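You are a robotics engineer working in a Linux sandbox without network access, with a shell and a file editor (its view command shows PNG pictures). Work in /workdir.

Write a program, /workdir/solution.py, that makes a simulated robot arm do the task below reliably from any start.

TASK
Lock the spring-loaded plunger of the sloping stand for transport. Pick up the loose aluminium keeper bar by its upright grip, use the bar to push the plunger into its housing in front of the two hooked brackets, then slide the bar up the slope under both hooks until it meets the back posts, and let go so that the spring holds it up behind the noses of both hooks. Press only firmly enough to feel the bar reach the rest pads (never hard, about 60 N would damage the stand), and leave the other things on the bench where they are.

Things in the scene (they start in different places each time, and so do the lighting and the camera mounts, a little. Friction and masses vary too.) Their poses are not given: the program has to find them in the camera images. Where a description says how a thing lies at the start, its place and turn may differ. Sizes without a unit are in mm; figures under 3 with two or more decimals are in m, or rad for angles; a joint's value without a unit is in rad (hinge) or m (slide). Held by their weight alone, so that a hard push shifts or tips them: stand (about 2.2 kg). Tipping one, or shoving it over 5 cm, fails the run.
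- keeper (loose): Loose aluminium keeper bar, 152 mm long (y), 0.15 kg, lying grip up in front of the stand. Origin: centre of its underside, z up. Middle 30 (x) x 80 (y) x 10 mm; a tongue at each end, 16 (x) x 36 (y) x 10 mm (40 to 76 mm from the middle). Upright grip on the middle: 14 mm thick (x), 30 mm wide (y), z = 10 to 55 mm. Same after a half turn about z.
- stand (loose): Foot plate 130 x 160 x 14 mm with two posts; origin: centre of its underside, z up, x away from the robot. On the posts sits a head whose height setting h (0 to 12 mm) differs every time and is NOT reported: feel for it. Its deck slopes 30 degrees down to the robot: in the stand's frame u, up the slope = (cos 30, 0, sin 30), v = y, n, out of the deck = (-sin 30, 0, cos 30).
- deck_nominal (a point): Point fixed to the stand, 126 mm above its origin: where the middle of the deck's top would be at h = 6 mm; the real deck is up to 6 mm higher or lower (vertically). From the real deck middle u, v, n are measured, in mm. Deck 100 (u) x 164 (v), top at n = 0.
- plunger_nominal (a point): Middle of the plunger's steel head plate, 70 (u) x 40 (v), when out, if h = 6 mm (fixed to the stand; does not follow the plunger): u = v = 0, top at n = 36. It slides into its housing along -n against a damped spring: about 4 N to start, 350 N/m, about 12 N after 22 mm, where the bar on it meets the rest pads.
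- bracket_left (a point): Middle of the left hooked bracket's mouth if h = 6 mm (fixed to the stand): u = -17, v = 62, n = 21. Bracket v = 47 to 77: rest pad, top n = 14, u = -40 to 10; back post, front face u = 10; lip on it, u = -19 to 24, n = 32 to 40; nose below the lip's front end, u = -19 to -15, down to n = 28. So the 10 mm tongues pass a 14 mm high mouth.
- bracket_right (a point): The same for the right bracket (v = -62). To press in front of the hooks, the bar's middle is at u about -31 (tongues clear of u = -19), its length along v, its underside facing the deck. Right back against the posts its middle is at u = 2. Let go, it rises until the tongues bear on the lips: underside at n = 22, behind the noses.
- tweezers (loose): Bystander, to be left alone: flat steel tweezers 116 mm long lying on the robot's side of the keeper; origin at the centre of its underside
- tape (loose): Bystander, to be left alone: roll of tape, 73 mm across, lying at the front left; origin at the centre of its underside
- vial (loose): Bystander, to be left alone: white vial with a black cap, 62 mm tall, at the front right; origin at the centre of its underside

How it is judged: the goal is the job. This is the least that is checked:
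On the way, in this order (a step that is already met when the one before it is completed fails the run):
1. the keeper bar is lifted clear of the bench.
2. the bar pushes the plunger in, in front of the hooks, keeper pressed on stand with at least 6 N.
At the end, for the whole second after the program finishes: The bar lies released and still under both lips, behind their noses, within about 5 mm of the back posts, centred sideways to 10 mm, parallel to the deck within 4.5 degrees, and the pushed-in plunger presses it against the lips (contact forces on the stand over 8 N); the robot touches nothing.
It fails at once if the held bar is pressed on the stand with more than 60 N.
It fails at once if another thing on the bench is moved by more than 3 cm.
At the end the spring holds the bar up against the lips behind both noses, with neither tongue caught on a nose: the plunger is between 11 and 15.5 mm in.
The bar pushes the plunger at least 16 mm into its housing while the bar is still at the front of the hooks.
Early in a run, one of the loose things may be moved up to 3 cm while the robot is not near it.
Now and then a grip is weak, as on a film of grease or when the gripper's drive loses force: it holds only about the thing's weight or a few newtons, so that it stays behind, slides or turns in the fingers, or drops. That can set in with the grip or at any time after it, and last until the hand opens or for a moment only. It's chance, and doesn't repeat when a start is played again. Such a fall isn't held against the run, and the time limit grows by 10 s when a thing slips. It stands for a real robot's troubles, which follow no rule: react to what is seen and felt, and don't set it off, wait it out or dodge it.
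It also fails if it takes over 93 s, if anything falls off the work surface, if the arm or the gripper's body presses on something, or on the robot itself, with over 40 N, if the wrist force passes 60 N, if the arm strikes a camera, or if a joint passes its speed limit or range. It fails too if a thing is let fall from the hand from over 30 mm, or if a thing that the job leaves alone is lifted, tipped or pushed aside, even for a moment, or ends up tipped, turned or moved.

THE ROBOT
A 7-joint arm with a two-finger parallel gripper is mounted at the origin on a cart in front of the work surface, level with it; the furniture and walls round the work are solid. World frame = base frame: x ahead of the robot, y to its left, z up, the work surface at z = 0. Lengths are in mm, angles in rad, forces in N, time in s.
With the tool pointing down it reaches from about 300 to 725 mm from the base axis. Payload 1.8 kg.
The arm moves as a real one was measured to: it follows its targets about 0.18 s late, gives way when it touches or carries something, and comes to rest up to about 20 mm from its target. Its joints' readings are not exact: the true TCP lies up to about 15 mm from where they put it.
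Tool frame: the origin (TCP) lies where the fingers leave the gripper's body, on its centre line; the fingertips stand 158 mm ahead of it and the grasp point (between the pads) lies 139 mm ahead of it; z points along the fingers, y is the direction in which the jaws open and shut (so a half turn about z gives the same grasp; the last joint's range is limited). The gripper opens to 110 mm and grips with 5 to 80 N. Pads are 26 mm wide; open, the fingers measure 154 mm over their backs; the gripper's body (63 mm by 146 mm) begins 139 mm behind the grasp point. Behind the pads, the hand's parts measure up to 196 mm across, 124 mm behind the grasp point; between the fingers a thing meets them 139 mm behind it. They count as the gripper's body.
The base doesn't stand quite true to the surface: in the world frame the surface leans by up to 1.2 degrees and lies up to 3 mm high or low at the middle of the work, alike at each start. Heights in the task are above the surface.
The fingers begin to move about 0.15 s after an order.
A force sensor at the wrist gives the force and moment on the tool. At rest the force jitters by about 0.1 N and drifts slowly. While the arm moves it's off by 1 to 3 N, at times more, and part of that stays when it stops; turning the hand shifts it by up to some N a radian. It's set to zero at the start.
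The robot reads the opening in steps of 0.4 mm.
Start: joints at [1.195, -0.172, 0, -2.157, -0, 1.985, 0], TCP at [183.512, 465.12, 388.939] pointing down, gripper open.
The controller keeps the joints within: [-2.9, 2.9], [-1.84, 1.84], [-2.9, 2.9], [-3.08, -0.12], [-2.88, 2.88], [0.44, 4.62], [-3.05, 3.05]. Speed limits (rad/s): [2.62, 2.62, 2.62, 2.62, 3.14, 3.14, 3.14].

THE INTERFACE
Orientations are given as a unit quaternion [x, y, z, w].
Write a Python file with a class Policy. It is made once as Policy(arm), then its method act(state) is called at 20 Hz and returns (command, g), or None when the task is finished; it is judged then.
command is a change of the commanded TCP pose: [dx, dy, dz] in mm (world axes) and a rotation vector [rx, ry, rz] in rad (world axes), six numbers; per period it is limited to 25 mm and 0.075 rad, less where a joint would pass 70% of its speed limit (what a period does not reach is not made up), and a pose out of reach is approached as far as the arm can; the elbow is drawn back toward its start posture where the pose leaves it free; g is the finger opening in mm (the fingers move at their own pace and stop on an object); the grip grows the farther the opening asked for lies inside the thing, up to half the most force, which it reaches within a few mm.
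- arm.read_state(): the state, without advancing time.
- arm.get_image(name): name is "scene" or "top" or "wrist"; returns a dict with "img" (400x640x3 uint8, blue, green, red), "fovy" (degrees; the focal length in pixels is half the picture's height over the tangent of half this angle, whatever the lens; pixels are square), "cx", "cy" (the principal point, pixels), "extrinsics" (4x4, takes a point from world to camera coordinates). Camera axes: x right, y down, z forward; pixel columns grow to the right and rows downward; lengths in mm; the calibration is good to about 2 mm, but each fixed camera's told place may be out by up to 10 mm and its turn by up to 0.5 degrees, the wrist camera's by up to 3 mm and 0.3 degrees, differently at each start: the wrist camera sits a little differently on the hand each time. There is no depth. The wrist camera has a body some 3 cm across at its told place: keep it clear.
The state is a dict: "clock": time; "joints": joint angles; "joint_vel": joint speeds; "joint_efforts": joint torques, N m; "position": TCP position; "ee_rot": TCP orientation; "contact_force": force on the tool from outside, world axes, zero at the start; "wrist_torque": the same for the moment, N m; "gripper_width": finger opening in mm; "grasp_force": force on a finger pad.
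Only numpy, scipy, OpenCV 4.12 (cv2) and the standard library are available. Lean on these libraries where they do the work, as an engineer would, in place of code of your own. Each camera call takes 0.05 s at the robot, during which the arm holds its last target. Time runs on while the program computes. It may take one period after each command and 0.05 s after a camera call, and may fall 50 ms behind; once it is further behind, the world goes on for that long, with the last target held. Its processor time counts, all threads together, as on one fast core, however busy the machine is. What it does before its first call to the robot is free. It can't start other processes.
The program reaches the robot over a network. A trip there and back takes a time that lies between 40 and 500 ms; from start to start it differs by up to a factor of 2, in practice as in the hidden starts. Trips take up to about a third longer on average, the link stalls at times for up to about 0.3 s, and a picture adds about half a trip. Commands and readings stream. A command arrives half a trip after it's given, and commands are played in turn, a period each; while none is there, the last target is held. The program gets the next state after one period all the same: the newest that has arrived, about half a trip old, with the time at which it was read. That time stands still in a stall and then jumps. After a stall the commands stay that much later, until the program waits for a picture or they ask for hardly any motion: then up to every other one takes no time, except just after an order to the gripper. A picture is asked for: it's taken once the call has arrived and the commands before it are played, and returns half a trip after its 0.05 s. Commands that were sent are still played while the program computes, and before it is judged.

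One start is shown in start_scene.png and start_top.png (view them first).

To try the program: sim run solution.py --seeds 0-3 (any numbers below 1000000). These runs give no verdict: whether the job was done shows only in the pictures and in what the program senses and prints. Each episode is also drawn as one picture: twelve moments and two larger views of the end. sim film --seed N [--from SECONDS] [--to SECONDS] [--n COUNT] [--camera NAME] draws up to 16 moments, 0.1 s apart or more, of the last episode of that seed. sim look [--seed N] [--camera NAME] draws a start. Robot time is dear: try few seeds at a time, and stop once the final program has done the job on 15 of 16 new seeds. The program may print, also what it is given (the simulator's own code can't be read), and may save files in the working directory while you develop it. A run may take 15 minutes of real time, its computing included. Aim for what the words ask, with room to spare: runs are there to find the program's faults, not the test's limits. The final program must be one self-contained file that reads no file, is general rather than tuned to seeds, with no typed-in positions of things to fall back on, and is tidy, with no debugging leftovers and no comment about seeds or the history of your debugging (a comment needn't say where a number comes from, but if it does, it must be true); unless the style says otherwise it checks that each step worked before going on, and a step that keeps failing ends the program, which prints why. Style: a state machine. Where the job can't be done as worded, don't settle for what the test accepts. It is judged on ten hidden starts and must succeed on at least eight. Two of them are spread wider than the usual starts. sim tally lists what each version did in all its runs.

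View /workdir/start_scene.png

View /workdir/start_top.png

```bash
cd /workdir; ls -la; sim --help; sim run --help; sim look --help; sim film --help; nproc; python3 -V
```

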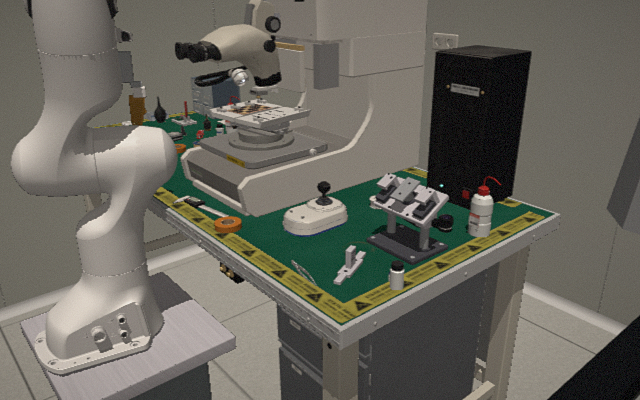

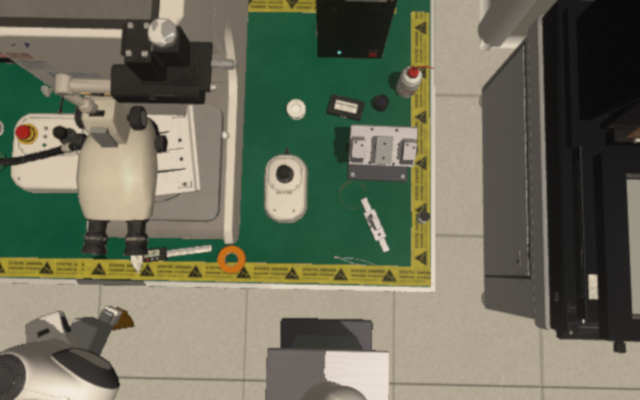

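```text
total 756
drwxr-xr-x  3 agent agent   4096 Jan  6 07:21 .
drwxr-xr-x 23 root  root    4096 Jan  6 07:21 ..
drwxr-xr-x  2 agent agent   4096 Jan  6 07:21 pics
-rw-r--r--  1 agent agent 463417 Jan  1  1970 start_scene.png
-rw-r--r--  1 agent agent 294801 Jan  1  1970 start_top.png
usage: sim [-h] {run,look,film,tally} ...

positional arguments:
  {run,look,film,tally}

options:
  -h, --help            show this help message and exit
usage: sim run [-h] [--seeds SEEDS] [--film] program

positional arguments:
  program

options:
  -h, --help     show this help message and exit
  --seeds SEEDS
  --film
usage: sim look [-h] [--seed SEED] [--camera CAMERA]

options:
  -h, --help       show this help message and exit
  --seed SEED
  --camera CAMERA
usage: sim film [-h] [--seed SEED] [--from START] [--to STOP] [--n N]
                [--camera CAMERA]

options:
  -h, --help       show this help message and exit
  --seed SEED
  --from START
  --to STOP
  --n N
  --camera CAMERA
4
Python 3.13.15
```

```bash
cd /workdir; for s in 0 1 2 3 4 5; do sim look --seed $s --camera top; done; sim look --seed 0 --camera wrist; sim look --seed 0; ls pics; sim tally
```

```text
picture: /workdir/pics/look_1.png
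picture: /workdir/pics/look_2.png
picture: /workdir/pics/look_3.png
picture: /workdir/pics/look_4.png
picture: /workdir/pics/look_5.png
picture: /workdir/pics/look_6.png
picture: /workdir/pics/look_7.png
picture: /workdir/pics/look_8.png
look_1.png
look_2.png
look_3.png
look_4.png
look_5.png
look_6.png
look_7.png
look_8.png
no runs yet
```

```bash
cd /workdir; python3 -c "
import cv2,numpy as np
ims=[cv2.imread(f'pics/look_{i}.png') for i in range(1,9)]
print([i.shape for i in ims])
cv2.imwrite('m.png',np.vstack([np.hstack(ims[i:i+2]) for i in (0,2,4)]))
"
```

View /workdir/m.png

View /workdir/pics/look_7.png

```text
[(400, 640, 3), (400, 640, 3), (400, 640, 3), (400, 640, 3), (400, 640, 3), (400, 640, 3), (400, 640, 3), (400, 640, 3)]
```

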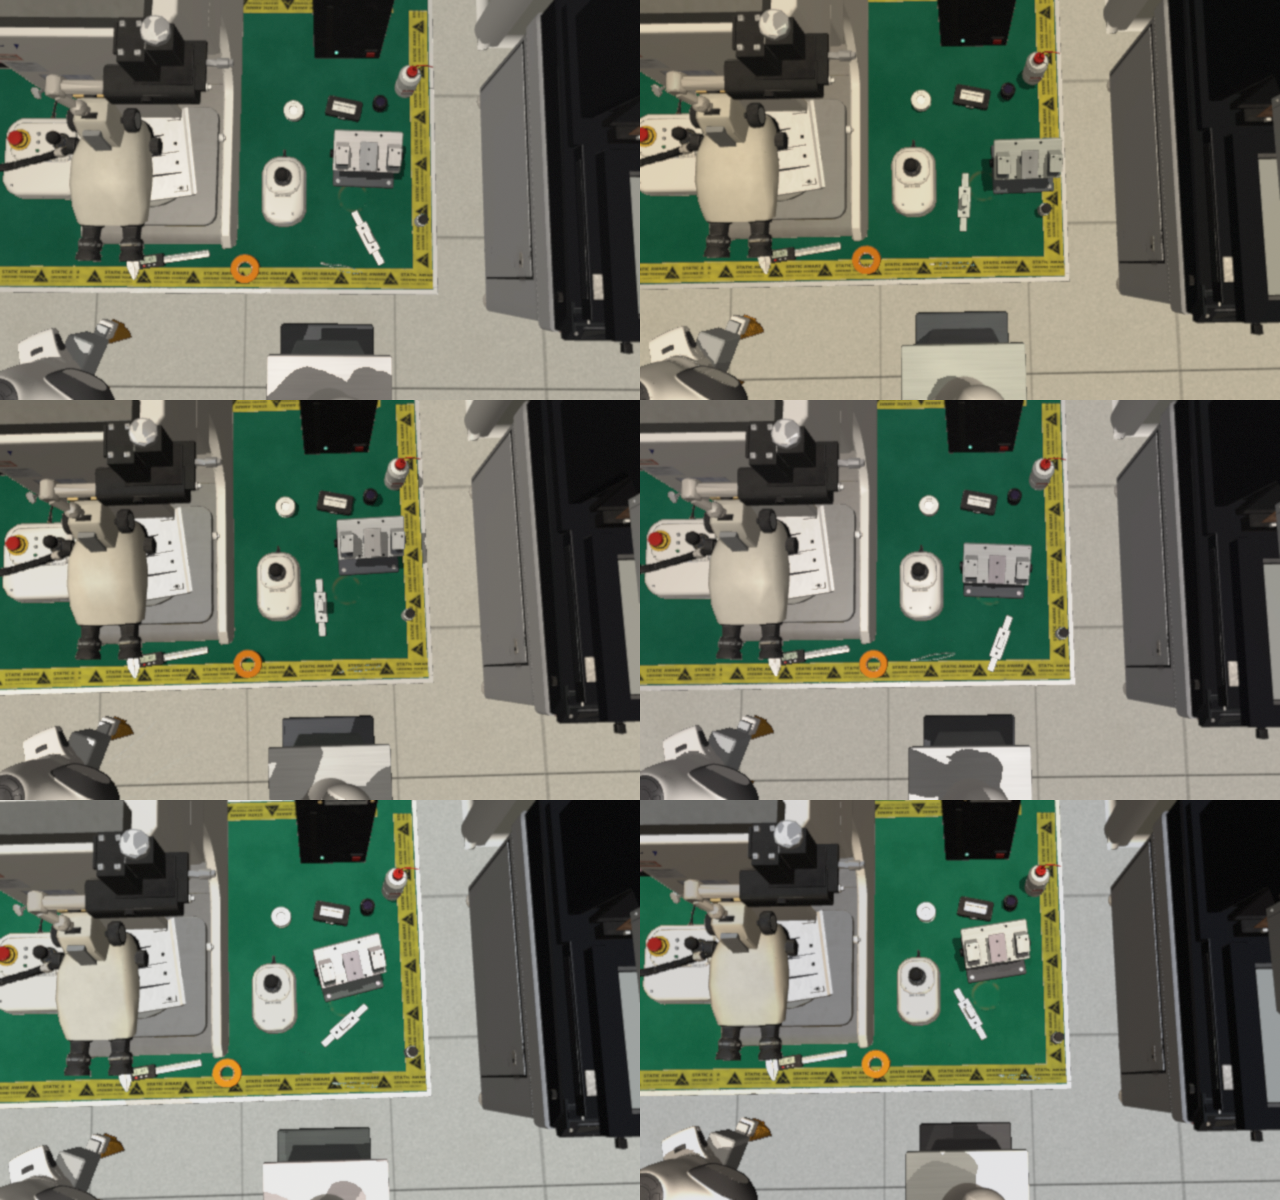

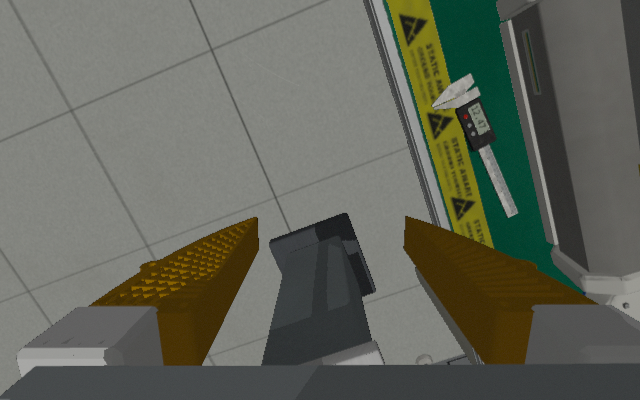

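```bash
cd /workdir; mkdir -p d; cat > p0.py <<'E'
import numpy as np, pickle
np.set_printoptions(precision=3,suppress=True)
class Policy:
    def __init__(s,arm):
        s.arm=arm; s.n=0
    def act(s,st):
        s.n+=1
        if s.n==1:
            print(st)
            d={}
            for c in ('scene','top','wrist'):
                im=s.arm.get_image(c); d[c]=im
                print(c,{k:v for k,v in im.items() if k!='img'}, np.linalg.inv(im['extrinsics'])[:3,3], s.arm.read_state()['clock'])
            d['st']=st
            pickle.dump(d,open('d/p0.pkl','wb'))
        if s.n>3: return None
        return np.zeros(6),110
E
sim run p0.py --seeds 0
```

```text
seed 0: ran (3.41 s)
  peaks (forces smoothed over 0.04 s; joint_speed as a share of its limit): {'wrist_N': 0.06, 'joint_speed': 0.0}
  printed:
    {'clock': 0.0, 'joints': array([ 1.195, -0.162,  0.   , -2.156,  0.   ,  1.985,  0.   ]), 'joint_vel': array([-0.002, -0.001, -0.001, -0.   ,  0.001,  0.003,  0.   ]), 'joint_efforts': array([ -0.409, -28.576,  -0.639,  25.938,   0.726,   2.841,  -0.031]), 'position': array([183.761, 465.756, 384.348]), 'ee_rot': array([ 0.827,  0.563, -0.004,  0.002]), 'contact_force': array([0., 0., 0.]), 'wrist_torque': array([-0.004, -0.003, -0.007]), 'grasp_force': 0.0, 'gripper_width': 110.376}
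    scene {'fovy': 40.690178176068656, 'cx': 330.2530807907168, 'cy': 199.5086970863155, 'extrinsics': array([[   0.77 ,   -0.636,   -0.045, -383.362],
           [  -0.284,   -0.278,   -0.918,  243.171],
           [   0.571,    0.719,   -0.395, 1067.337],
           [   0.   ,    0.   ,    0.   ,    1.   ]])} [-245.49  -944.244  627.252] 0.4083
    top {'fovy': 40.571639077323525, 'cx': 322.6862509199704, 'cy': 209.24862592367674, 'extrinsics': array([[  -0.   ,   -1.   ,    0.   ,   19.383],
           [  -0.994,    0.   ,   -0.106,  528.641],
           [   0.106,   -0.   ,   -0.994, 1372.781],
           [   0.   ,    0.   ,    0.   ,    1.   ]])} [ 379.937   19.469 1421.138] 0.9833
    wrist {'fovy': 66.1438307004209, 'cx': 319.5883565447327, 'cy': 199.25997317423298, 'extrinsics': array([[  0.93 ,  -0.368,   0.001,   8.68 ],
           [ -0.358,  -0.904,   0.235, 454.836],
           [ -0.086,  -0.218,  -0.972, 569.99 ],
           [  0.   ,   0.   ,   0.   ,   1.   ]])} [203.493 538.789 447.367] 1.575
seed 0 drawn, picture: /workdir/pics/film_1_0.png
1 run
```

```bash
cd /workdir; cat > p1.py <<'E'
import numpy as np, pickle, os, time
from scipy.spatial.transform import Rotation as R
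np.set_printoptions(precision=2,suppress=True,linewidth=200)
def down(yaw,tilt=0):
    return R.from_euler('y',-tilt,degrees=True)*R.from_euler('z',yaw,degrees=True)*R.from_euler('x',np.pi)
class Policy:
    def __init__(s,arm):
        s.arm=arm; s.gen=None; s.log=[]; s.ims=[]; s.g=110
    def act(s,st):
        s.st=st
        if s.gen is None:
            s.p=np.array([183.512,465.12,388.939]); s.r=R.from_quat(st['ee_rot']); s.gen=s.run()
        c=next(s.gen,None)
        if c is None:
            pickle.dump((s.log,s.ims),open('d/p1_%d.pkl'%len(os.listdir('d')),'wb')); return None
        s.p=s.p+c[:3]; s.r=R.from_rotvec(c[3:])*s.r
        s.log.append((st,s.p.copy(),s.r.as_quat()))
        return c,s.g
    def go(s,p,r,T,w=1.0):
        d=np.r_[np.array(p)-s.p,(r*s.r.inv()).as_rotvec()]; n=int(T*20)
        t=np.linspace(0,1,n+1); f=np.diff(t**3*(10-15*t+6*t*t))
        for k in f: yield d*k
        for i in range(int(w*20)): yield np.zeros(6)
        print(round(s.st['clock'],2),'err',s.st['position']-s.p,np.degrees((R.from_quat(s.st['ee_rot'])*s.r.inv()).as_rotvec()),'F',s.st['contact_force'],'q',s.st['joints'])
    def shot(s,c='wrist'):
        s.ims.append((c,s.arm.get_image(c),s.arm.read_state()))
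    def run(s):
        s.shot('top'); s.shot('scene')
        yield from s.go([300,150,400],down(30),2,0)
        s.g=40
        yield from s.go([470,-80,380],down(0),2); s.shot()
        yield from s.go([470,-80,280],down(0),1.5); s.shot()
        yield from s.go([600,-100,400],down(0),2); s.shot()
        yield from s.go([490,-100,370],down(0,30),2); s.shot()
        yield from s.go([490,-100,370],down(90,30),2.5); s.shot()
        yield from s.go([490,-100,370],down(0,30),2.5,0)
        yield from s.go([490,-100,370],down(-90,30),2.5); s.shot(); s.shot('scene')
        for d in ([0,0,-10],[0,0,10],[10,0,0],[-10,0,0],[0,10,0],[0,-10,0]):
            yield from s.go(s.p+d,s.r,1.5,0.7)
E
sim run p1.py --seeds 0; ls d
```

```text
seed 0: ran (43.25 s)
  peaks (forces smoothed over 0.04 s; joint_speed as a share of its limit): {'wrist_N': 1.07, 'joint_speed': 0.35}
  printed:
    3.01 err [-5.62 47.13 -5.19] [0.34 0.28 6.14] F [ 1.49 -3.46  0.11] q [ 0.82 -0.66 -0.2  -2.55 -0.12  1.9   0.07]
    6.0 err [-4.06  0.88 -6.18] [-0.64  0.43 -0.56] F [ 4.51 -4.2  -0.09] q [ 0.15 -0.25 -0.29 -2.27 -0.09  2.02 -0.08]
    9.1 err [ 0.77 -0.08 -4.08] [-0.69  0.83 -0.52] F [ 4.19 -4.26 -0.09] q [-0.03 -0.11 -0.14 -2.39 -0.04  2.27 -0.13]
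    12.71 err [-0.48  0.12 -8.12] [-1.05 -1.02 -0.67] F [ 4.22 -4.1   0.09] q [-0.11  0.14 -0.05 -1.78 -0.01  1.94 -0.15]
    16.3 err [ 5.82 -1.65 -7.59] [-0.15  1.23 -0.64] F [ 3.93 -4.14  2.48] q [-0.14 -0.3  -0.06 -2.53  0.17  2.72 -0.34]
    20.43 err [ 6.41 -0.07 -7.75] [ 0.45  1.29 -0.45] F [-1.57  0.04 -0.29] q [ 0.08 -0.31 -0.29 -2.53  0.05  2.72 -1.81]
    23.52 err [ 3.83 -0.29 -5.36] [-4.35  0.31  8.06] F [ 3.84 -2.89  1.97] q [-0.23 -0.31  0.04 -2.54  0.28  2.72 -0.58]
    26.92 err [ 3.54 -2.27 -7.85] [-0.92  0.35  0.62] F [ -0.03 -10.7    0.48] q [-0.38 -0.31  0.19 -2.54  0.35  2.72  1.08]
    30.56 err [ 1.04 -1.   -4.21] [-0.27  1.11  0.74] F [  0.25 -10.62   0.6 ] q [-0.25 -0.31  0.05 -2.55  0.28  2.73  1.13]
    32.77 err [  0.93  -1.3  -11.83] [-0.58  1.06  0.58] F [  0.15 -10.68   0.69] q [-0.2  -0.31 -0.   -2.55  0.23  2.73  1.17]
    34.98 err [-4.47 -0.02 -7.92] [-0.58  0.73  0.59] F [  0.19 -10.66   0.61] q [-0.17 -0.3  -0.03 -2.54  0.21  2.73  1.19]
    37.17 err [ 5.14 -2.26 -7.99] [-0.66  0.77  0.54] F [  0.03 -10.45   0.7 ] q [-0.16 -0.3  -0.04 -2.54  0.2   2.73  1.19]
    39.38 err [ 6.68 -4.26 -8.09] [-0.52  0.91  0.52] F [  0.06 -10.26   0.59] q [-0.14 -0.3  -0.05 -2.54  0.19  2.73  1.22]
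    41.58 err [ 5.37 -0.93 -8.21] [-0.3   0.89 -0.27] F [  0.08 -10.47   0.44] q [-0.14 -0.3  -0.06 -2.54  0.18  2.73  1.22]
seed 0 drawn, picture: /workdir/pics/film_2_0.png
1 run
p0.pkl
p1_1.pkl
```

```bash
cd /workdir; cat > v.py <<'E'
import pickle,cv2,numpy as np,sys
from scipy.spatial.transform import Rotation as R
np.set_printoptions(precision=3,suppress=True,linewidth=200)
log,ims=pickle.load(open('d/p1_1.pkl','rb'))
w=[i for i in ims if i[0]=='wrist']
for c,im,st in w:
    T=np.eye(4);T[:3,:3]=R.from_quat(st['ee_rot']).as_matrix();T[:3,3]=st['position']
    C=np.linalg.inv(T)@np.linalg.inv(im['extrinsics']); print(C[:3,3],np.degrees(R.from_matrix(C[:3,:3]).as_rotvec()))
I=[i[1]['img'] for i in w]
cv2.imwrite('m.png',np.vstack([np.hstack(I[i:i+2]) for i in (0,2,4)]))
import importlib.util; print(importlib.util.find_spec('matplotlib'))
for st,p,q in log[-270:-90:2]: print(round(st['clock'],2),p,st['position'],st['contact_force'])
E
python3 v.py
```

View /workdir/m.png

```text
[ 74.616  -8.431 -63.809] [-10.244 -10.233  89.624]
[ 74.626  -8.464 -63.637] [-10.282 -10.243  89.623]
[ 74.618  -8.454 -63.673] [-10.293 -10.231  89.627]
[ 74.623  -8.454 -63.677] [-10.279 -10.24   89.622]
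[ 74.547  -8.365 -63.504] [-10.264 -10.263  89.63 ]
[ 74.607  -8.362 -63.523] [-10.259 -10.233  89.614]
None
26.73 [ 490. -100.  370.] [ 493.754 -101.294  361.877] [ -0.059 -10.776   0.397]
26.8 [ 490. -100.  370.] [ 493.663 -101.729  361.942] [ -0.064 -10.783   0.535]
26.92 [ 490. -100.  370.] [ 493.537 -102.269  362.151] [ -0.034 -10.701   0.48 ]
26.92 [ 490.    -100.     369.996] [ 493.537 -102.269  362.151] [ -0.034 -10.701   0.48 ]
28.42 [ 490.    -100.     369.914] [ 493.57  -101.793  363.504] [ -0.025 -10.423   0.543]
28.42 [ 490.    -100.     369.645] [ 493.57  -101.793  363.504] [ -0.025 -10.423   0.543]
28.42 [ 490.    -100.     369.133] [ 493.57  -101.793  363.504] [ -0.025 -10.423   0.543]
28.77 [ 490.    -100.     368.369] [ 493.57  -101.794  363.504] [  0.069 -10.428   0.404]
28.83 [ 490.    -100.     367.384] [ 493.569 -101.798  363.503] [  0.144 -10.479   0.41 ]
28.96 [ 490.    -100.     366.235] [ 493.571 -101.794  363.508] [  0.115 -10.461   0.398]
29.07 [ 490. -100.  365.] [ 493.568 -101.8    363.576] [  0.187 -10.559   0.403]
29.18 [ 490.    -100.     363.765] [ 493.564 -101.79   363.674] [  0.125 -10.648   0.442]
29.27 [ 490.    -100.     362.616] [ 493.564 -101.777  363.765] [  0.107 -10.626   0.451]
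29.34 [ 490.    -100.     361.631] [ 493.557 -101.763  363.829] [  0.122 -10.495   0.55 ]
29.47 [ 490.    -100.     360.867] [ 493.368 -101.688  363.595] [  0.168 -10.473   0.535]
29.57 [ 490.    -100.     360.355] [ 492.938 -101.565  362.904] [ -0.271 -10.426   0.403]
29.63 [ 490.    -100.     360.086] [ 492.633 -101.48   362.395] [ -0.054 -10.47   -0.131]
29.77 [ 490.    -100.     360.004] [ 491.889 -101.267  361.057] [  0.03  -10.195   0.619]
29.88 [ 490. -100.  360.] [ 491.406 -101.115  359.845] [  0.134 -10.195   0.374]
29.94 [ 490. -100.  360.] [ 491.184 -101.038  359.077] [  0.124 -10.208   0.381]
30.07 [ 490. -100.  360.] [ 490.927 -100.962  357.758] [  0.245 -10.749   0.578]
30.15 [ 490. -100.  360.] [ 490.9   -100.975  357.062] [ -0.003 -10.6     0.79 ]
30.15 [ 490. -100.  360.] [ 490.9   -100.975  357.062] [ -0.003 -10.6     0.79 ]
30.37 [ 490. -100.  360.] [ 490.987 -100.998  355.929] [  0.296 -10.53    0.513]
30.45 [ 490. -100.  360.] [ 491.02  -100.996  355.79 ] [  0.323 -10.567   0.532]
30.56 [ 490.    -100.     360.004] [ 491.043 -101.     355.79 ] [  0.251 -10.618   0.604]
30.68 [ 490.    -100.     360.086] [ 491.068 -101.011  355.853] [  0.325 -10.558   0.645]
30.76 [ 490.    -100.     360.355] [ 491.079 -101.019  355.885] [  0.308 -10.489   0.667]
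30.87 [ 490.    -100.     360.867] [ 491.08  -101.027  355.9  ] [  0.332 -10.547   0.789]
30.98 [ 490.    -100.     361.631] [ 491.072 -101.033  355.895] [  0.223 -10.616   0.725]
31.07 [ 490.    -100.     362.616] [ 491.067 -101.038  355.893] [  0.321 -10.553   0.738]
31.17 [ 490.    -100.     363.765] [ 491.063 -101.041  355.892] [  0.337 -10.566   0.758]
31.27 [ 490. -100.  365.] [ 491.064 -101.045  355.899] [  0.413 -10.503   0.62 ]
31.37 [ 490.    -100.     366.235] [ 491.069 -101.053  355.919] [  0.337 -10.581   0.704]
31.47 [ 490.    -100.     367.384] [ 491.069 -101.063  355.927] [  0.232 -10.479   0.744]
31.57 [ 490.    -100.     368.369] [ 491.065 -101.088  355.938] [  0.234 -10.635   0.725]
31.63 [ 490.    -100.     369.133] [ 491.063 -101.104  355.942] [  0.304 -10.493   0.763]
31.75 [ 490.    -100.     369.645] [ 491.058 -101.14   355.95 ] [  0.202 -10.404   0.781]
31.82 [ 490.    -100.     369.914] [ 491.054 -101.162  355.956] [  0.425 -10.519   0.799]
31.82 [ 490.    -100.     369.996] [ 491.054 -101.162  355.956] [  0.425 -10.519   0.799]
32.08 [ 490. -100.  370.] [ 491.042 -101.248  355.968] [  0.405 -10.486   0.781]
32.16 [ 490. -100.  370.] [ 491.037 -101.269  355.984] [  0.299 -10.492   0.838]
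32.27 [ 490. -100.  370.] [ 491.022 -101.292  356.234] [  0.259 -10.619   0.704]
32.38 [ 490. -100.  370.] [ 490.994 -101.304  356.764] [  0.157 -10.5     0.817]
32.48 [ 490. -100.  370.] [ 490.967 -101.307  357.344] [  0.137 -10.342   0.804]
32.58 [ 490. -100.  370.] [ 490.946 -101.304  357.828] [  0.101 -10.615   0.678]
32.64 [ 490. -100.  370.] [ 490.935 -101.3    358.035] [  0.095 -10.86    0.77 ]
32.77 [ 490.004 -100.     370.   ] [ 490.928 -101.301  358.168] [  0.148 -10.684   0.692]
32.85 [ 490.086 -100.     370.   ] [ 490.93  -101.308  358.172] [ -0.073 -10.77    0.731]
32.98 [ 490.355 -100.     370.   ] [ 490.929 -101.308  358.17 ] [ -0.022 -10.674   0.759]
33.06 [ 490.867 -100.     370.   ] [ 490.931 -101.309  358.172] [ -0.076 -10.695   0.708]
33.15 [ 491.631 -100.     370.   ] [ 490.931 -101.307  358.169] [  0.067 -10.669   0.812]
33.24 [ 492.616 -100.     370.   ] [ 490.931 -101.304  358.163] [  0.129 -10.67    0.696]
33.36 [ 493.765 -100.     370.   ] [ 490.934 -101.305  358.169] [  0.09  -10.711   0.729]
33.45 [ 495. -100.  370.] [ 490.934 -101.306  358.164] [ -0.004 -10.601   0.77 ]
33.57 [ 496.235 -100.     370.   ] [ 490.937 -101.29   358.159] [  0.078 -10.64    0.707]
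33.67 [ 497.384 -100.     370.   ] [ 490.947 -101.254  358.158] [  0.081 -10.726   0.776]
33.76 [ 498.369 -100.     370.   ] [ 490.996 -101.181  358.213] [  0.067 -10.632   0.55 ]
33.87 [ 499.133 -100.     370.   ] [ 491.186 -101.05   358.486] [  0.068 -10.698   0.842]
33.97 [ 499.645 -100.     370.   ] [ 491.494 -100.897  358.949] [ -0.111 -10.8     0.715]
34.07 [ 499.914 -100.     370.   ] [ 491.884 -100.719  359.548] [  0.043 -10.694   0.445]
34.17 [ 499.996 -100.     370.   ] [ 492.323 -100.52   360.22 ] [ -0.091 -10.707   0.564]
34.27 [ 500. -100.  370.] [ 492.768 -100.326  360.912] [  0.144 -10.773   0.56 ]
34.35 [ 500. -100.  370.] [ 493.126 -100.175  361.47 ] [  0.444 -10.682   0.535]
34.47 [ 500. -100.  370.] [493.618 -99.996 362.122] [  0.232 -10.709   0.521]
34.58 [ 500. -100.  370.] [494.165 -99.911 362.421] [ -0.034 -10.802   0.812]
34.66 [ 500. -100.  370.] [494.601 -99.898 362.44 ] [  0.038 -10.378   0.887]
34.77 [ 500. -100.  370.] [495.086 -99.927 362.315] [  0.205 -10.412   0.86 ]
34.87 [ 500. -100.  370.] [495.381 -99.977 362.175] [  0.122 -10.405   0.8  ]
34.98 [ 499.996 -100.     370.   ] [ 495.53  -100.023  362.078] [  0.19  -10.66    0.608]
35.06 [ 499.914 -100.     370.   ] [ 495.565 -100.043  362.061] [  0.17  -10.57    0.675]
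35.15 [ 499.645 -100.     370.   ] [ 495.574 -100.047  362.074] [  0.181 -10.573   0.601]
35.26 [ 499.133 -100.     370.   ] [ 495.58  -100.046  362.074] [  0.17  -10.62    0.656]
35.35 [ 498.369 -100.     370.   ] [ 495.585 -100.045  362.082] [  0.179 -10.562   0.733]
35.47 [ 497.384 -100.     370.   ] [ 495.587 -100.041  362.077] [  0.038 -10.662   0.632]
35.58 [ 496.235 -100.     370.   ] [ 495.587 -100.038  362.076] [  0.116 -10.599   0.653]
35.67 [ 495. -100.  370.] [ 495.586 -100.044  362.072] [  0.132 -10.63    0.689]
35.77 [ 493.765 -100.     370.   ] [ 495.584 -100.052  362.069] [  0.115 -10.652   0.687]
35.88 [ 492.616 -100.     370.   ] [ 495.577 -100.092  362.063] [  0.005 -10.653   0.591]
35.96 [ 491.631 -100.     370.   ] [ 495.562 -100.165  362.06 ] [  0.051 -10.585   0.718]
36.08 [ 490.867 -100.     370.   ] [ 495.528 -100.336  362.057] [  0.142 -10.579   0.794]
36.16 [ 490.355 -100.     370.   ] [ 495.496 -100.508  362.056] [  0.084 -10.546   0.749]
36.26 [ 490.086 -100.     370.   ] [ 495.445 -100.751  362.049] [  0.104 -10.519   0.555]
36.35 [ 490.004 -100.     370.   ] [ 495.397 -100.992  362.047] [ -0.027 -10.764   0.627]
36.46 [ 490. -100.  370.] [ 495.338 -101.291  362.045] [  0.007 -10.588   0.576]
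36.58 [ 490. -100.  370.] [ 495.274 -101.597  362.034] [  0.063 -10.388   0.628]
36.67 [ 490. -100.  370.] [ 495.228 -101.826  362.032] [  0.047 -10.482   0.586]
36.77 [ 490. -100.  370.] [ 495.19  -102.012  362.027] [ -0.101 -10.343   0.663]
36.88 [ 490. -100.  370.] [ 495.163 -102.146  362.024] [ -0.113 -10.536   0.71 ]
36.97 [ 490. -100.  370.] [ 495.148 -102.218  362.022] [  0.059 -10.417   0.66 ]
```

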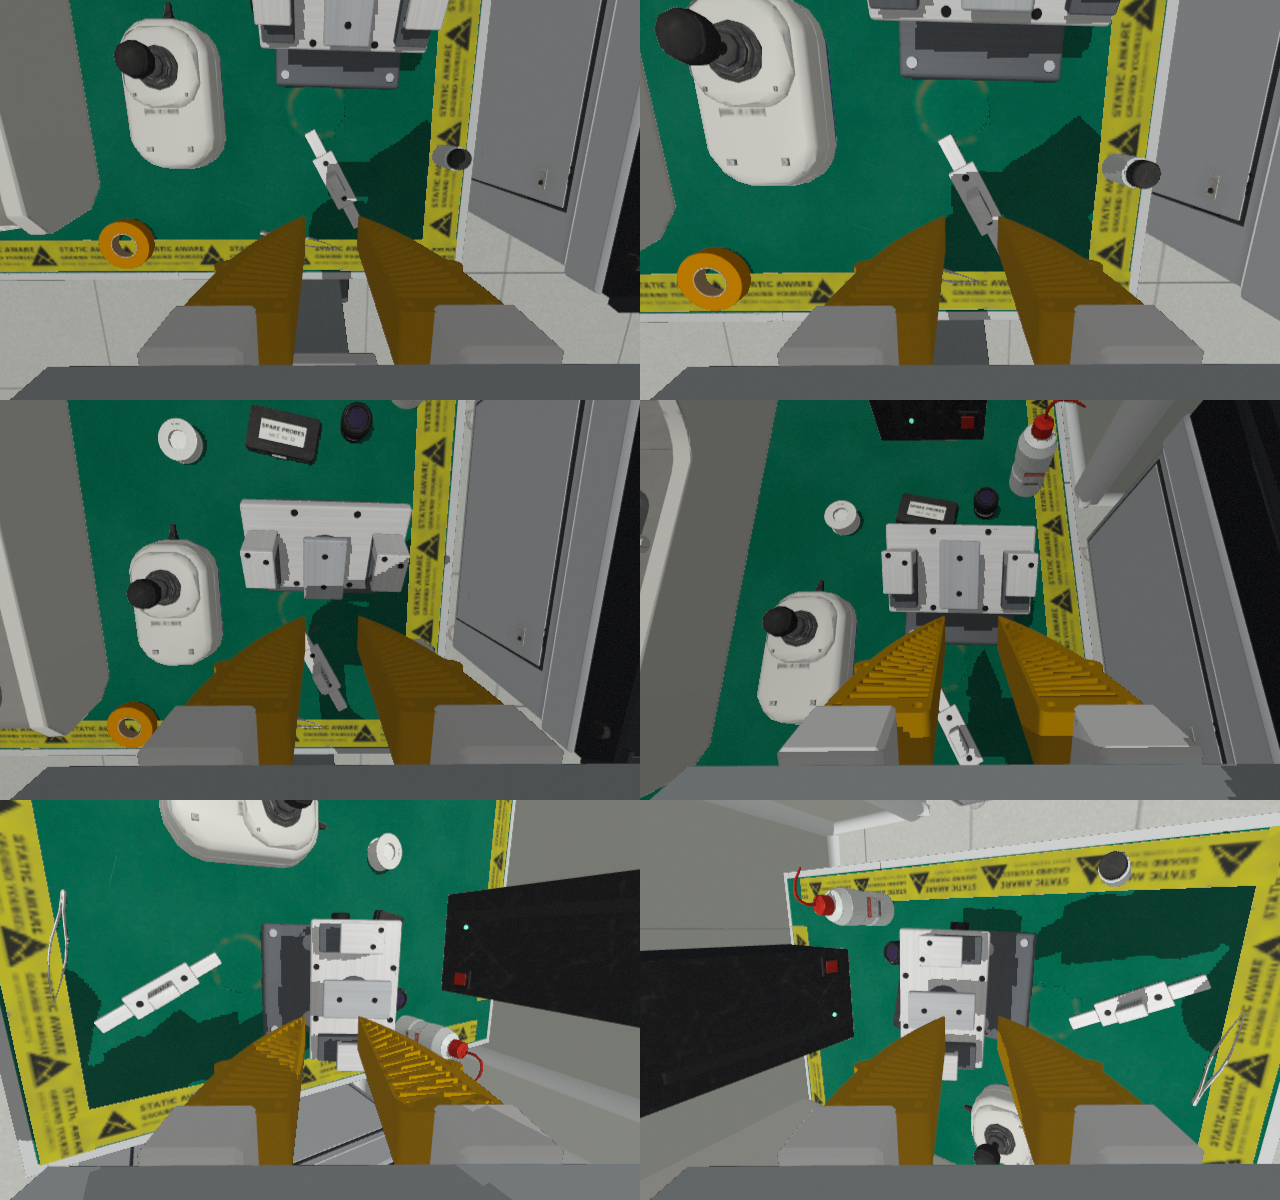

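```bash
cd /workdir; cat > kin.py <<'E'
import numpy as np
from scipy.spatial.transform import Rotation as R
DH=[(0,333,0),(0,0,-90),(0,316,90),(82.5,0,90),(-82.5,384,-90),(0,0,90),(88,0,90)]
def frames(q):
    T=np.eye(4);o=[]
    for (a,d,al),t in zip(DH,q):
        ca,sa,c,s=np.cos(np.radians(al)),np.sin(np.radians(al)),np.cos(t),np.sin(t)
        T=T@np.array([[c,-s,0,a],[s*ca,c*ca,-sa,-d*sa],[s*sa,c*sa,ca,d*ca],[0,0,0,1]]);o.append(T)
    return o
def jac(q,p):
    F=frames(q); return np.array([np.r_[np.cross(f[:3,2],p-f[:3,3])/1000,f[:3,2]] for f in F]).T
E
cat > v.py <<'E'
import pickle,cv2,numpy as np,sys
from kin import *
np.set_printoptions(precision=3,suppress=True,linewidth=220)
log,ims=pickle.load(open('d/p1_1.pkl','rb'))
for st,p,q in log[::200]:
    T=np.eye(4);T[:3,:3]=R.from_quat(st['ee_rot']).as_matrix();T[:3,3]=st['position']
    C=np.linalg.inv(frames(st['joints'])[-1])@T; print(C[:3,3],R.from_matrix(C[:3,:3]).as_rotvec())
for st,p,q in log[-270::3]:
    print('%.2f'%st['clock'],p,(st['joints']-log[-264][0]['joints'])*1000,st['joint_efforts']-log[-264][0]['joint_efforts'])
st=log[-200][0]
J=jac(st['joints'],st['position']);print(np.linalg.pinv(J)*10)
print(J)
E
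python3 v.py
```

```text
[  0.   -0.  190.5] [ 0. -0. -0.]
[  0.   -0.  190.5] [0. 0. 0.]
[  0.   -0.  190.5] [0. 0. 0.]
[ -0.   -0.  190.5] [ 0. -0.  0.]
26.73 [ 490. -100.  370.] [-7.374  0.002  9.655 -0.     0.    -0.002 -2.656] [-0.186 -0.027 -0.377  0.056  0.461  0.007 -0.022]
26.88 [ 490. -100.  370.] [-2.69   0.003  3.052  0.002  0.001 -0.002 -0.401] [-0.019 -0.027 -0.031 -0.022  0.115 -0.016 -0.035]
26.92 [ 490.    -100.     369.996] [0. 0. 0. 0. 0. 0. 0.] [0. 0. 0. 0. 0. 0. 0.]
28.42 [ 490.    -100.     369.808] [ 56.566   0.002 -57.525  -0.    -30.686  -0.002  24.893] [-0.132 -0.03   0.457 -0.221 -0.09   0.102 -0.006]
28.42 [ 490.    -100.     369.133] [ 56.566   0.002 -57.525  -0.    -30.686  -0.002  24.893] [-0.132 -0.03   0.457 -0.221 -0.09   0.102 -0.006]
28.78 [ 490.    -100.     367.901] [ 56.562   0.001 -57.525  -0.002 -30.691  -0.003  24.89 ] [-0.112 -0.049  0.471 -0.223 -0.128  0.123 -0.008]
28.96 [ 490.    -100.     366.235] [ 56.682   0.003 -57.647   0.003 -30.851   0.002  24.973] [-0.058 -0.028  0.377 -0.242 -0.166  0.096  0.005]
29.12 [ 490.    -100.     364.377] [ 62.036   0.004 -63.188   0.009 -35.327   0.001  28.216] [-0.088  0.015  0.468 -0.312 -0.134  0.141 -0.019]
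29.27 [ 490.    -100.     362.616] [ 70.353   0.005 -71.756   0.001 -40.825   0.003  32.178] [-0.11   0.178  0.55  -0.504 -0.09   0.168 -0.013]
29.40 [ 490.    -100.     361.219] [ 77.744   0.001 -79.336  -0.184 -45.119   0.001  35.16 ] [-0.089  0.362  0.619 -0.676 -0.088  0.232 -0.037]
29.57 [ 490.    -100.     360.355] [ 87.229   0.004 -88.959  -2.172 -49.889  -0.     38.198] [-0.122  0.538  0.715 -0.66  -0.117  0.441 -0.015]
29.73 [ 490.    -100.     360.027] [ 95.148   0.053 -96.938  -5.036 -53.371   0.002  40.208] [-0.149  0.679  0.805 -0.635 -0.08   0.624 -0.01 ]
29.88 [ 490. -100.  360.] [ 102.805    0.908 -104.635   -7.576  -56.549    0.      41.939] [-0.122  0.648  0.878 -0.633 -0.098  0.843 -0.003]
30.02 [ 490. -100.  360.] [ 109.664    2.635 -111.591   -9.138  -59.494    0.009   43.532] [-0.133  0.529  0.944 -0.659 -0.114  0.968 -0.021]
30.15 [ 490. -100.  360.] [ 115.79     4.494 -117.742  -10.259  -62.406    1.608   45.243] [-0.127  0.409  0.995 -0.659 -0.139  0.969 -0.005]
30.15 [ 490. -100.  360.] [ 115.79     4.494 -117.742  -10.259  -62.406    1.608   45.243] [-0.127  0.409  0.995 -0.659 -0.139  0.969 -0.005]
30.45 [ 490. -100.  360.] [ 128.128    7.102 -130.066  -11.575  -69.785    5.352   50.304] [-0.109  0.312  1.114 -0.703 -0.111  0.962  0.012]
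30.61 [ 490.    -100.     360.027] [ 133.804    7.211 -135.919  -11.628  -73.8      5.754   53.23 ] [-0.112  0.351  1.171 -0.747 -0.099  0.968 -0.022]
30.76 [ 490.    -100.     360.355] [ 138.712    7.208 -141.001  -11.664  -77.335    6.053   55.783] [-0.126  0.343  1.185 -0.747 -0.114  0.946 -0.041]
30.93 [ 490.    -100.     361.219] [ 144.09     7.205 -146.572  -11.82   -81.227    6.435   58.591] [-0.119  0.316  1.249 -0.718 -0.09   0.964 -0.006]
31.07 [ 490.    -100.     362.616] [ 148.473    7.208 -151.104  -11.988  -84.384    6.769   60.871] [-0.11   0.309  1.275 -0.757 -0.096  0.915 -0.039]
31.19 [ 490.    -100.     364.377] [ 152.178    7.207 -154.923  -12.114  -87.06     7.038   62.808] [-0.111  0.309  1.311 -0.753 -0.095  1.005 -0.009]
31.37 [ 490.    -100.     366.235] [ 157.049    7.202 -159.993  -12.17   -90.746    7.241   65.491] [-0.109  0.21   1.359 -0.677 -0.103  0.973 -0.015]
31.50 [ 490.    -100.     367.901] [ 160.421    7.208 -163.538  -12.17   -93.775    7.257   67.739] [-0.117  0.055  1.38  -0.532 -0.076  0.962 -0.011]
31.63 [ 490.    -100.     369.133] [ 163.438    7.207 -166.752  -12.174  -97.117    7.259   70.308] [-0.116 -0.199  1.435 -0.252 -0.108  0.956 -0.023]
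31.82 [ 490.    -100.     369.808] [ 167.045    7.205 -170.641  -12.171 -102.155    7.257   74.274] [-0.118 -0.703  1.456  0.214 -0.091  0.886  0.017]
31.82 [ 490.    -100.     369.996] [ 167.045    7.205 -170.641  -12.171 -102.155    7.257   74.274] [-0.118 -0.703  1.456  0.214 -0.091  0.886  0.017]
32.12 [ 490. -100.  370.] [ 172.239    7.202 -176.284  -12.175 -110.727    7.257   81.154] [-0.112 -1.531  1.505  0.99  -0.061  0.828 -0.021]
32.27 [ 490. -100.  370.] [ 174.492    6.687 -178.709  -12.173 -114.132    7.257   83.913] [-0.119 -1.578  1.515  1.158 -0.085  0.794 -0.019]
32.42 [ 490. -100.  370.] [ 176.757    5.159 -181.119  -12.174 -117.017    7.253   86.284] [-0.111 -1.42   1.528  1.147 -0.062  0.697 -0.022]
32.58 [ 490. -100.  370.] [ 179.446    3.524 -183.929  -12.168 -119.696    7.256   88.451] [-0.136 -1.295  1.564  1.095 -0.081  0.678 -0.026]
32.72 [ 490. -100.  370.] [ 181.94     2.883 -186.517  -12.175 -121.675    7.254   89.946] [-0.13  -1.311  1.597  1.097 -0.084  0.668  0.006]
32.85 [ 490.086 -100.     370.   ] [ 184.217    2.838 -188.904  -12.169 -123.369    7.256   91.154] [-0.11  -1.329  1.607  1.116 -0.048  0.673 -0.006]
33.02 [ 490.579 -100.     370.   ] [ 186.946    2.83  -191.747  -12.175 -125.38     7.256   92.592] [-0.105 -1.335  1.608  1.093 -0.073  0.674 -0.013]
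33.15 [ 491.631 -100.     370.   ] [ 189.028    2.834 -193.902  -12.173 -126.913    7.256   93.706] [-0.114 -1.343  1.644  1.105 -0.072  0.719 -0.009]
33.32 [ 493.174 -100.     370.   ] [ 191.503    2.835 -196.471  -12.173 -128.739    7.256   95.034] [-0.125 -1.35   1.642  1.094 -0.071  0.702 -0.012]
33.45 [ 495. -100.  370.] [ 193.392    2.835 -198.434  -12.17  -130.134    7.256   96.045] [-0.12  -1.365  1.701  1.102 -0.067  0.702  0.005]
33.62 [ 496.826 -100.     370.   ] [ 195.653    2.836 -200.727  -12.169 -131.804    7.255   97.301] [-0.122 -1.297  1.695  1.16  -0.059  0.724  0.002]
33.76 [ 498.369 -100.     370.   ] [ 197.561    2.835 -202.489  -12.06  -133.162    7.254   98.504] [-0.103 -1.15   1.742  1.273 -0.083  0.721 -0.011]
33.92 [ 499.421 -100.     370.   ] [ 199.836    2.835 -204.265  -11.041 -134.682    7.257  100.199] [-0.124 -0.774  1.746  1.256 -0.062  0.722 -0.007]
34.07 [ 499.914 -100.     370.   ] [ 201.794    2.834 -205.57    -9.477 -135.88     7.252  101.823] [-0.118 -0.402  1.746  1.259 -0.076  0.685 -0.017]
34.23 [ 500. -100.  370.] [ 203.947    2.835 -206.883   -7.4   -137.132    7.255  103.682] [-0.118  0.037  1.739  1.243 -0.036  0.661  0.009]
34.35 [ 500. -100.  370.] [ 205.576    2.834 -207.867   -5.773 -138.062    7.256  105.071] [-0.118  0.347  1.739  1.279 -0.083  0.613 -0.031]
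34.52 [ 500. -100.  370.] [ 207.58     3.458 -209.17    -3.567 -139.212    7.258  106.686] [-0.135  0.458  1.765  1.237 -0.032  0.607 -0.004]
34.66 [ 500. -100.  370.] [ 209.102    5.465 -210.338   -1.354 -140.101    7.257  107.698] [-0.117  0.268  1.773  1.249 -0.07   0.635 -0.019]
34.81 [ 500. -100.  370.] [ 210.515    7.76  -211.636    0.52  -140.972    7.255  108.45 ] [-0.127  0.096  1.797  1.265 -0.076  0.653 -0.031]
34.98 [ 499.996 -100.     370.   ] [ 211.919    9.048 -213.115    1.439 -141.914    7.259  109.092] [-0.114  0.064  1.797  1.266 -0.039  0.679 -0.011]
35.09 [ 499.808 -100.     370.   ] [ 212.856    9.194 -214.107    1.559 -142.568    7.254  109.532] [-0.118  0.083  1.814  1.272 -0.05   0.661  0.007]
35.26 [ 499.133 -100.     370.   ] [ 214.146    9.201 -215.444    1.599 -143.446    7.255  110.173] [-0.114  0.084  1.838  1.266 -0.076  0.681  0.01 ]
35.42 [ 497.901 -100.     370.   ] [ 215.377    9.193 -216.701    1.614 -144.282    7.257  110.775] [-0.106  0.076  1.83   1.27  -0.068  0.663 -0.024]
35.58 [ 496.235 -100.     370.   ] [ 216.421    9.19  -217.779    1.613 -144.987    7.251  111.285] [-0.131  0.08   1.859  1.269 -0.045  0.655 -0.021]
35.72 [ 494.377 -100.     370.   ] [ 217.358    9.192 -218.761    1.615 -145.627    7.255  111.727] [-0.118  0.049  1.849  1.256 -0.076  0.672 -0.015]
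35.88 [ 492.616 -100.     370.   ] [ 218.308    9.194 -219.843    1.61  -146.305    7.255  112.111] [-0.123 -0.055  1.86   1.132 -0.074  0.638 -0.004]
36.02 [ 491.219 -100.     370.   ] [ 219.005    9.195 -220.876    1.612 -146.9      7.255  112.25 ] [-0.131 -0.185  1.886  1.    -0.049  0.607 -0.024]
36.16 [ 490.355 -100.     370.   ] [ 219.549    9.194 -221.992    1.616 -147.509    7.258  112.252] [-0.107 -0.372  1.896  0.738 -0.026  0.577 -0.029]
36.31 [ 490.027 -100.     370.   ] [ 219.983    9.192 -223.223    1.611 -148.211    7.26   112.255] [-0.126 -0.622  1.918  0.44  -0.049  0.555 -0.02 ]
36.46 [ 490. -100.  370.] [ 220.34     9.19  -224.446    1.617 -148.94     7.257  112.252] [-0.102 -0.876  1.922  0.18  -0.042  0.488 -0.021]
36.62 [ 490. -100.  370.] [ 220.697    9.195 -225.669    1.608 -149.686    7.257  112.248] [-0.118 -1.086  1.908 -0.093 -0.055  0.444 -0.039]
36.77 [ 490. -100.  370.] [ 221.124    9.195 -226.763    1.611 -150.366    7.257  112.253] [-0.098 -1.224  1.951 -0.222 -0.052  0.429 -0.036]
36.89 [ 490. -100.  370.] [ 221.507    9.194 -227.471    1.61  -150.793    7.252  112.249] [-0.106 -1.295  1.977 -0.315 -0.067  0.426 -0.034]
37.07 [ 490. -100.  370.] [ 222.594    9.195 -228.793    1.61  -151.6      7.255  112.26 ] [-0.115 -1.28   1.976 -0.299 -0.031  0.408 -0.01 ]
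37.19 [490.    -99.973 370.   ] [ 223.297    9.193 -229.531    1.611 -152.026    7.254  112.382] [-0.125 -1.282  1.961 -0.318 -0.063  0.417 -0.029]
37.38 [490.    -99.645 370.   ] [ 224.041    9.195 -230.266    1.611 -152.561    7.254  112.743] [-0.137 -1.316  1.969 -0.301 -0.043  0.444 -0.019]
37.52 [490.    -98.781 370.   ] [ 224.603    9.196 -230.832    1.609 -152.984    7.254  113.054] [-0.122 -1.299  1.952 -0.304 -0.049  0.415 -0.008]
37.66 [490.    -97.384 370.   ] [ 225.082    9.194 -231.332    1.61  -153.345    7.251  113.307] [-0.125 -1.293  1.968 -0.332 -0.063  0.43  -0.014]
37.83 [490.    -95.623 370.   ] [ 225.632    9.192 -231.839    1.612 -153.836    7.26   113.76 ] [-0.104 -1.317  2.018 -0.326 -0.051  0.402 -0.018]
37.97 [490.    -93.765 370.   ] [ 226.162    9.196 -231.881    1.614 -154.545    7.257  114.888] [-0.075 -1.336  2.08  -0.364 -0.038  0.426 -0.02 ]
38.12 [490.    -92.099 370.   ] [ 227.458    9.195 -231.889    1.613 -155.869    7.261  117.397] [-0.055 -1.377  2.255 -0.394 -0.048  0.421 -0.007]
38.27 [490.    -90.867 370.   ] [ 229.565    9.194 -231.88     1.61  -157.788    7.254  121.251] [-0.072 -1.398  2.457 -0.46  -0.071  0.45  -0.006]
38.40 [490.    -90.192 370.   ] [ 231.927    9.194 -231.878    1.614 -159.841    7.254  125.476] [-0.111 -1.462  2.662 -0.503 -0.067  0.467 -0.019]
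38.58 [490.    -90.004 370.   ] [ 235.258    9.191 -231.883    1.614 -162.691    7.253  131.366] [-0.077 -1.531  2.875 -0.599 -0.021  0.471 -0.025]
38.73 [490. -90. 370.] [ 237.842    9.19  -231.882    1.608 -164.926    7.258  135.944] [-0.148 -1.544  3.049 -0.635 -0.053  0.504 -0.016]
38.84 [490. -90. 370.] [ 239.431    9.196 -231.877    1.606 -166.359    7.25   138.793] [-0.187 -1.584  3.081 -0.642 -0.024  0.488 -0.031]
39.01 [490. -90. 370.] [ 240.872    9.192 -231.877    1.525 -167.806    7.259  141.44 ] [-0.128 -1.585  3.072 -0.634 -0.027  0.498 -0.03 ]
39.16 [490. -90. 370.] [ 241.373    9.195 -231.877    1.441 -168.577    7.256  142.544] [-0.139 -1.59   3.017 -0.628 -0.042  0.485 -0.001]
39.33 [490. -90. 370.] [ 241.527    9.195 -231.884    1.422 -169.192    7.257  143.166] [-0.111 -1.602  2.985 -0.641 -0.022  0.541 -0.015]
39.47 [490.    -90.086 370.   ] [ 241.674    9.196 -231.881    1.425 -169.681    7.254  143.672] [-0.114 -1.587  2.907 -0.632 -0.029  0.504 -0.015]
39.62 [490.    -90.579 370.   ] [ 241.888    9.196 -231.88     1.427 -170.175    7.257  144.232] [-0.122 -1.601  2.83  -0.646 -0.041  0.5    0.006]
39.75 [490.    -91.631 370.   ] [ 242.09     9.193 -231.882    1.424 -170.599    7.255  144.708] [-0.131 -1.621  2.8   -0.633 -0.026  0.509  0.001]
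39.92 [490.    -93.174 370.   ] [ 242.297    9.197 -231.882    1.419 -171.105    7.258  145.261] [-0.108 -1.619  2.709 -0.637 -0.036  0.515 -0.036]
40.05 [490. -95. 370.] [ 242.378    9.19  -231.879    1.425 -171.371    7.254  145.472] [-0.159 -1.572  2.642 -0.654 -0.044  0.518  0.001]
40.20 [490.    -96.826 370.   ] [ 242.377    9.196 -231.883    1.424 -171.384    7.254  145.469] [-0.263 -1.573  2.361 -0.592 -0.015  0.524 -0.064]
40.37 [490.    -98.369 370.   ] [ 242.377    9.198 -231.893    1.429 -171.386    7.253  145.469] [-0.504 -1.547  1.89  -0.557  0.035  0.532 -0.074]
40.52 [490.    -99.421 370.   ] [ 242.38     9.197 -233.335    1.428 -171.38     7.256  145.475] [-0.517 -1.5    1.837 -0.459  0.04   0.512 -0.181]
40.64 [490.    -99.914 370.   ] [ 242.38     9.191 -236.054    1.43  -171.388    7.253  145.467] [-0.42  -1.488  1.954 -0.428  0.032  0.52  -0.279]
40.81 [ 490. -100.  370.] [ 242.379    9.194 -240.384    1.424 -171.38     7.258  145.473] [-0.332 -1.423  2.109 -0.338  0.019  0.511 -0.389]
40.98 [ 490. -100.  370.] [ 242.378    9.197 -243.757    1.425 -171.386    7.251  145.474] [-0.302 -1.409  2.125 -0.316  0.016  0.5   -0.477]
41.12 [ 490. -100.  370.] [ 242.378    9.198 -245.664    1.425 -171.383    7.254  145.471] [-0.314 -1.384  2.169 -0.235  0.039  0.485 -0.509]
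41.23 [ 490. -100.  370.] [ 242.376    9.196 -246.359    1.422 -171.387    7.252  145.469] [-0.3   -1.343  2.163 -0.272  0.055  0.516 -0.496]
41.41 [ 490. -100.  370.] [ 242.379    9.195 -246.58     1.42  -171.388    7.249  145.473] [-0.299 -1.371  2.13  -0.271  0.07   0.472 -0.49 ]
[[  0.324   1.032  -6.18    6.965  -4.731   5.83 ]
 [ 30.703  -6.829 -15.89    0.47    1.24    0.257]
 [  3.868  19.53    3.098  -7.595   3.298  -6.241]
 [ 28.997  -7.711  12.831   1.863   5.469   0.971]
 [ -2.371  -8.017 -10.421  14.481  -8.591   6.62 ]
 [  2.389   3.813 -28.586  -4.577 -13.694  -2.39 ]
 [  5.943  27.258  10.174  -9.61    7.388 -15.737]]
[[ 0.101  0.022  0.098  0.298 -0.001  0.11   0.   ]
 [ 0.491 -0.005  0.475 -0.058 -0.004 -0.076 -0.   ]
 [-0.    -0.501 -0.003  0.518 -0.001  0.161  0.   ]
 [ 0.     0.219 -0.294 -0.2    0.765 -0.35   0.483]
 [ 0.     0.976  0.066 -0.98  -0.16  -0.916  0.001]
 [ 1.     0.     0.954  0.006 -0.624 -0.194 -0.876]]
```

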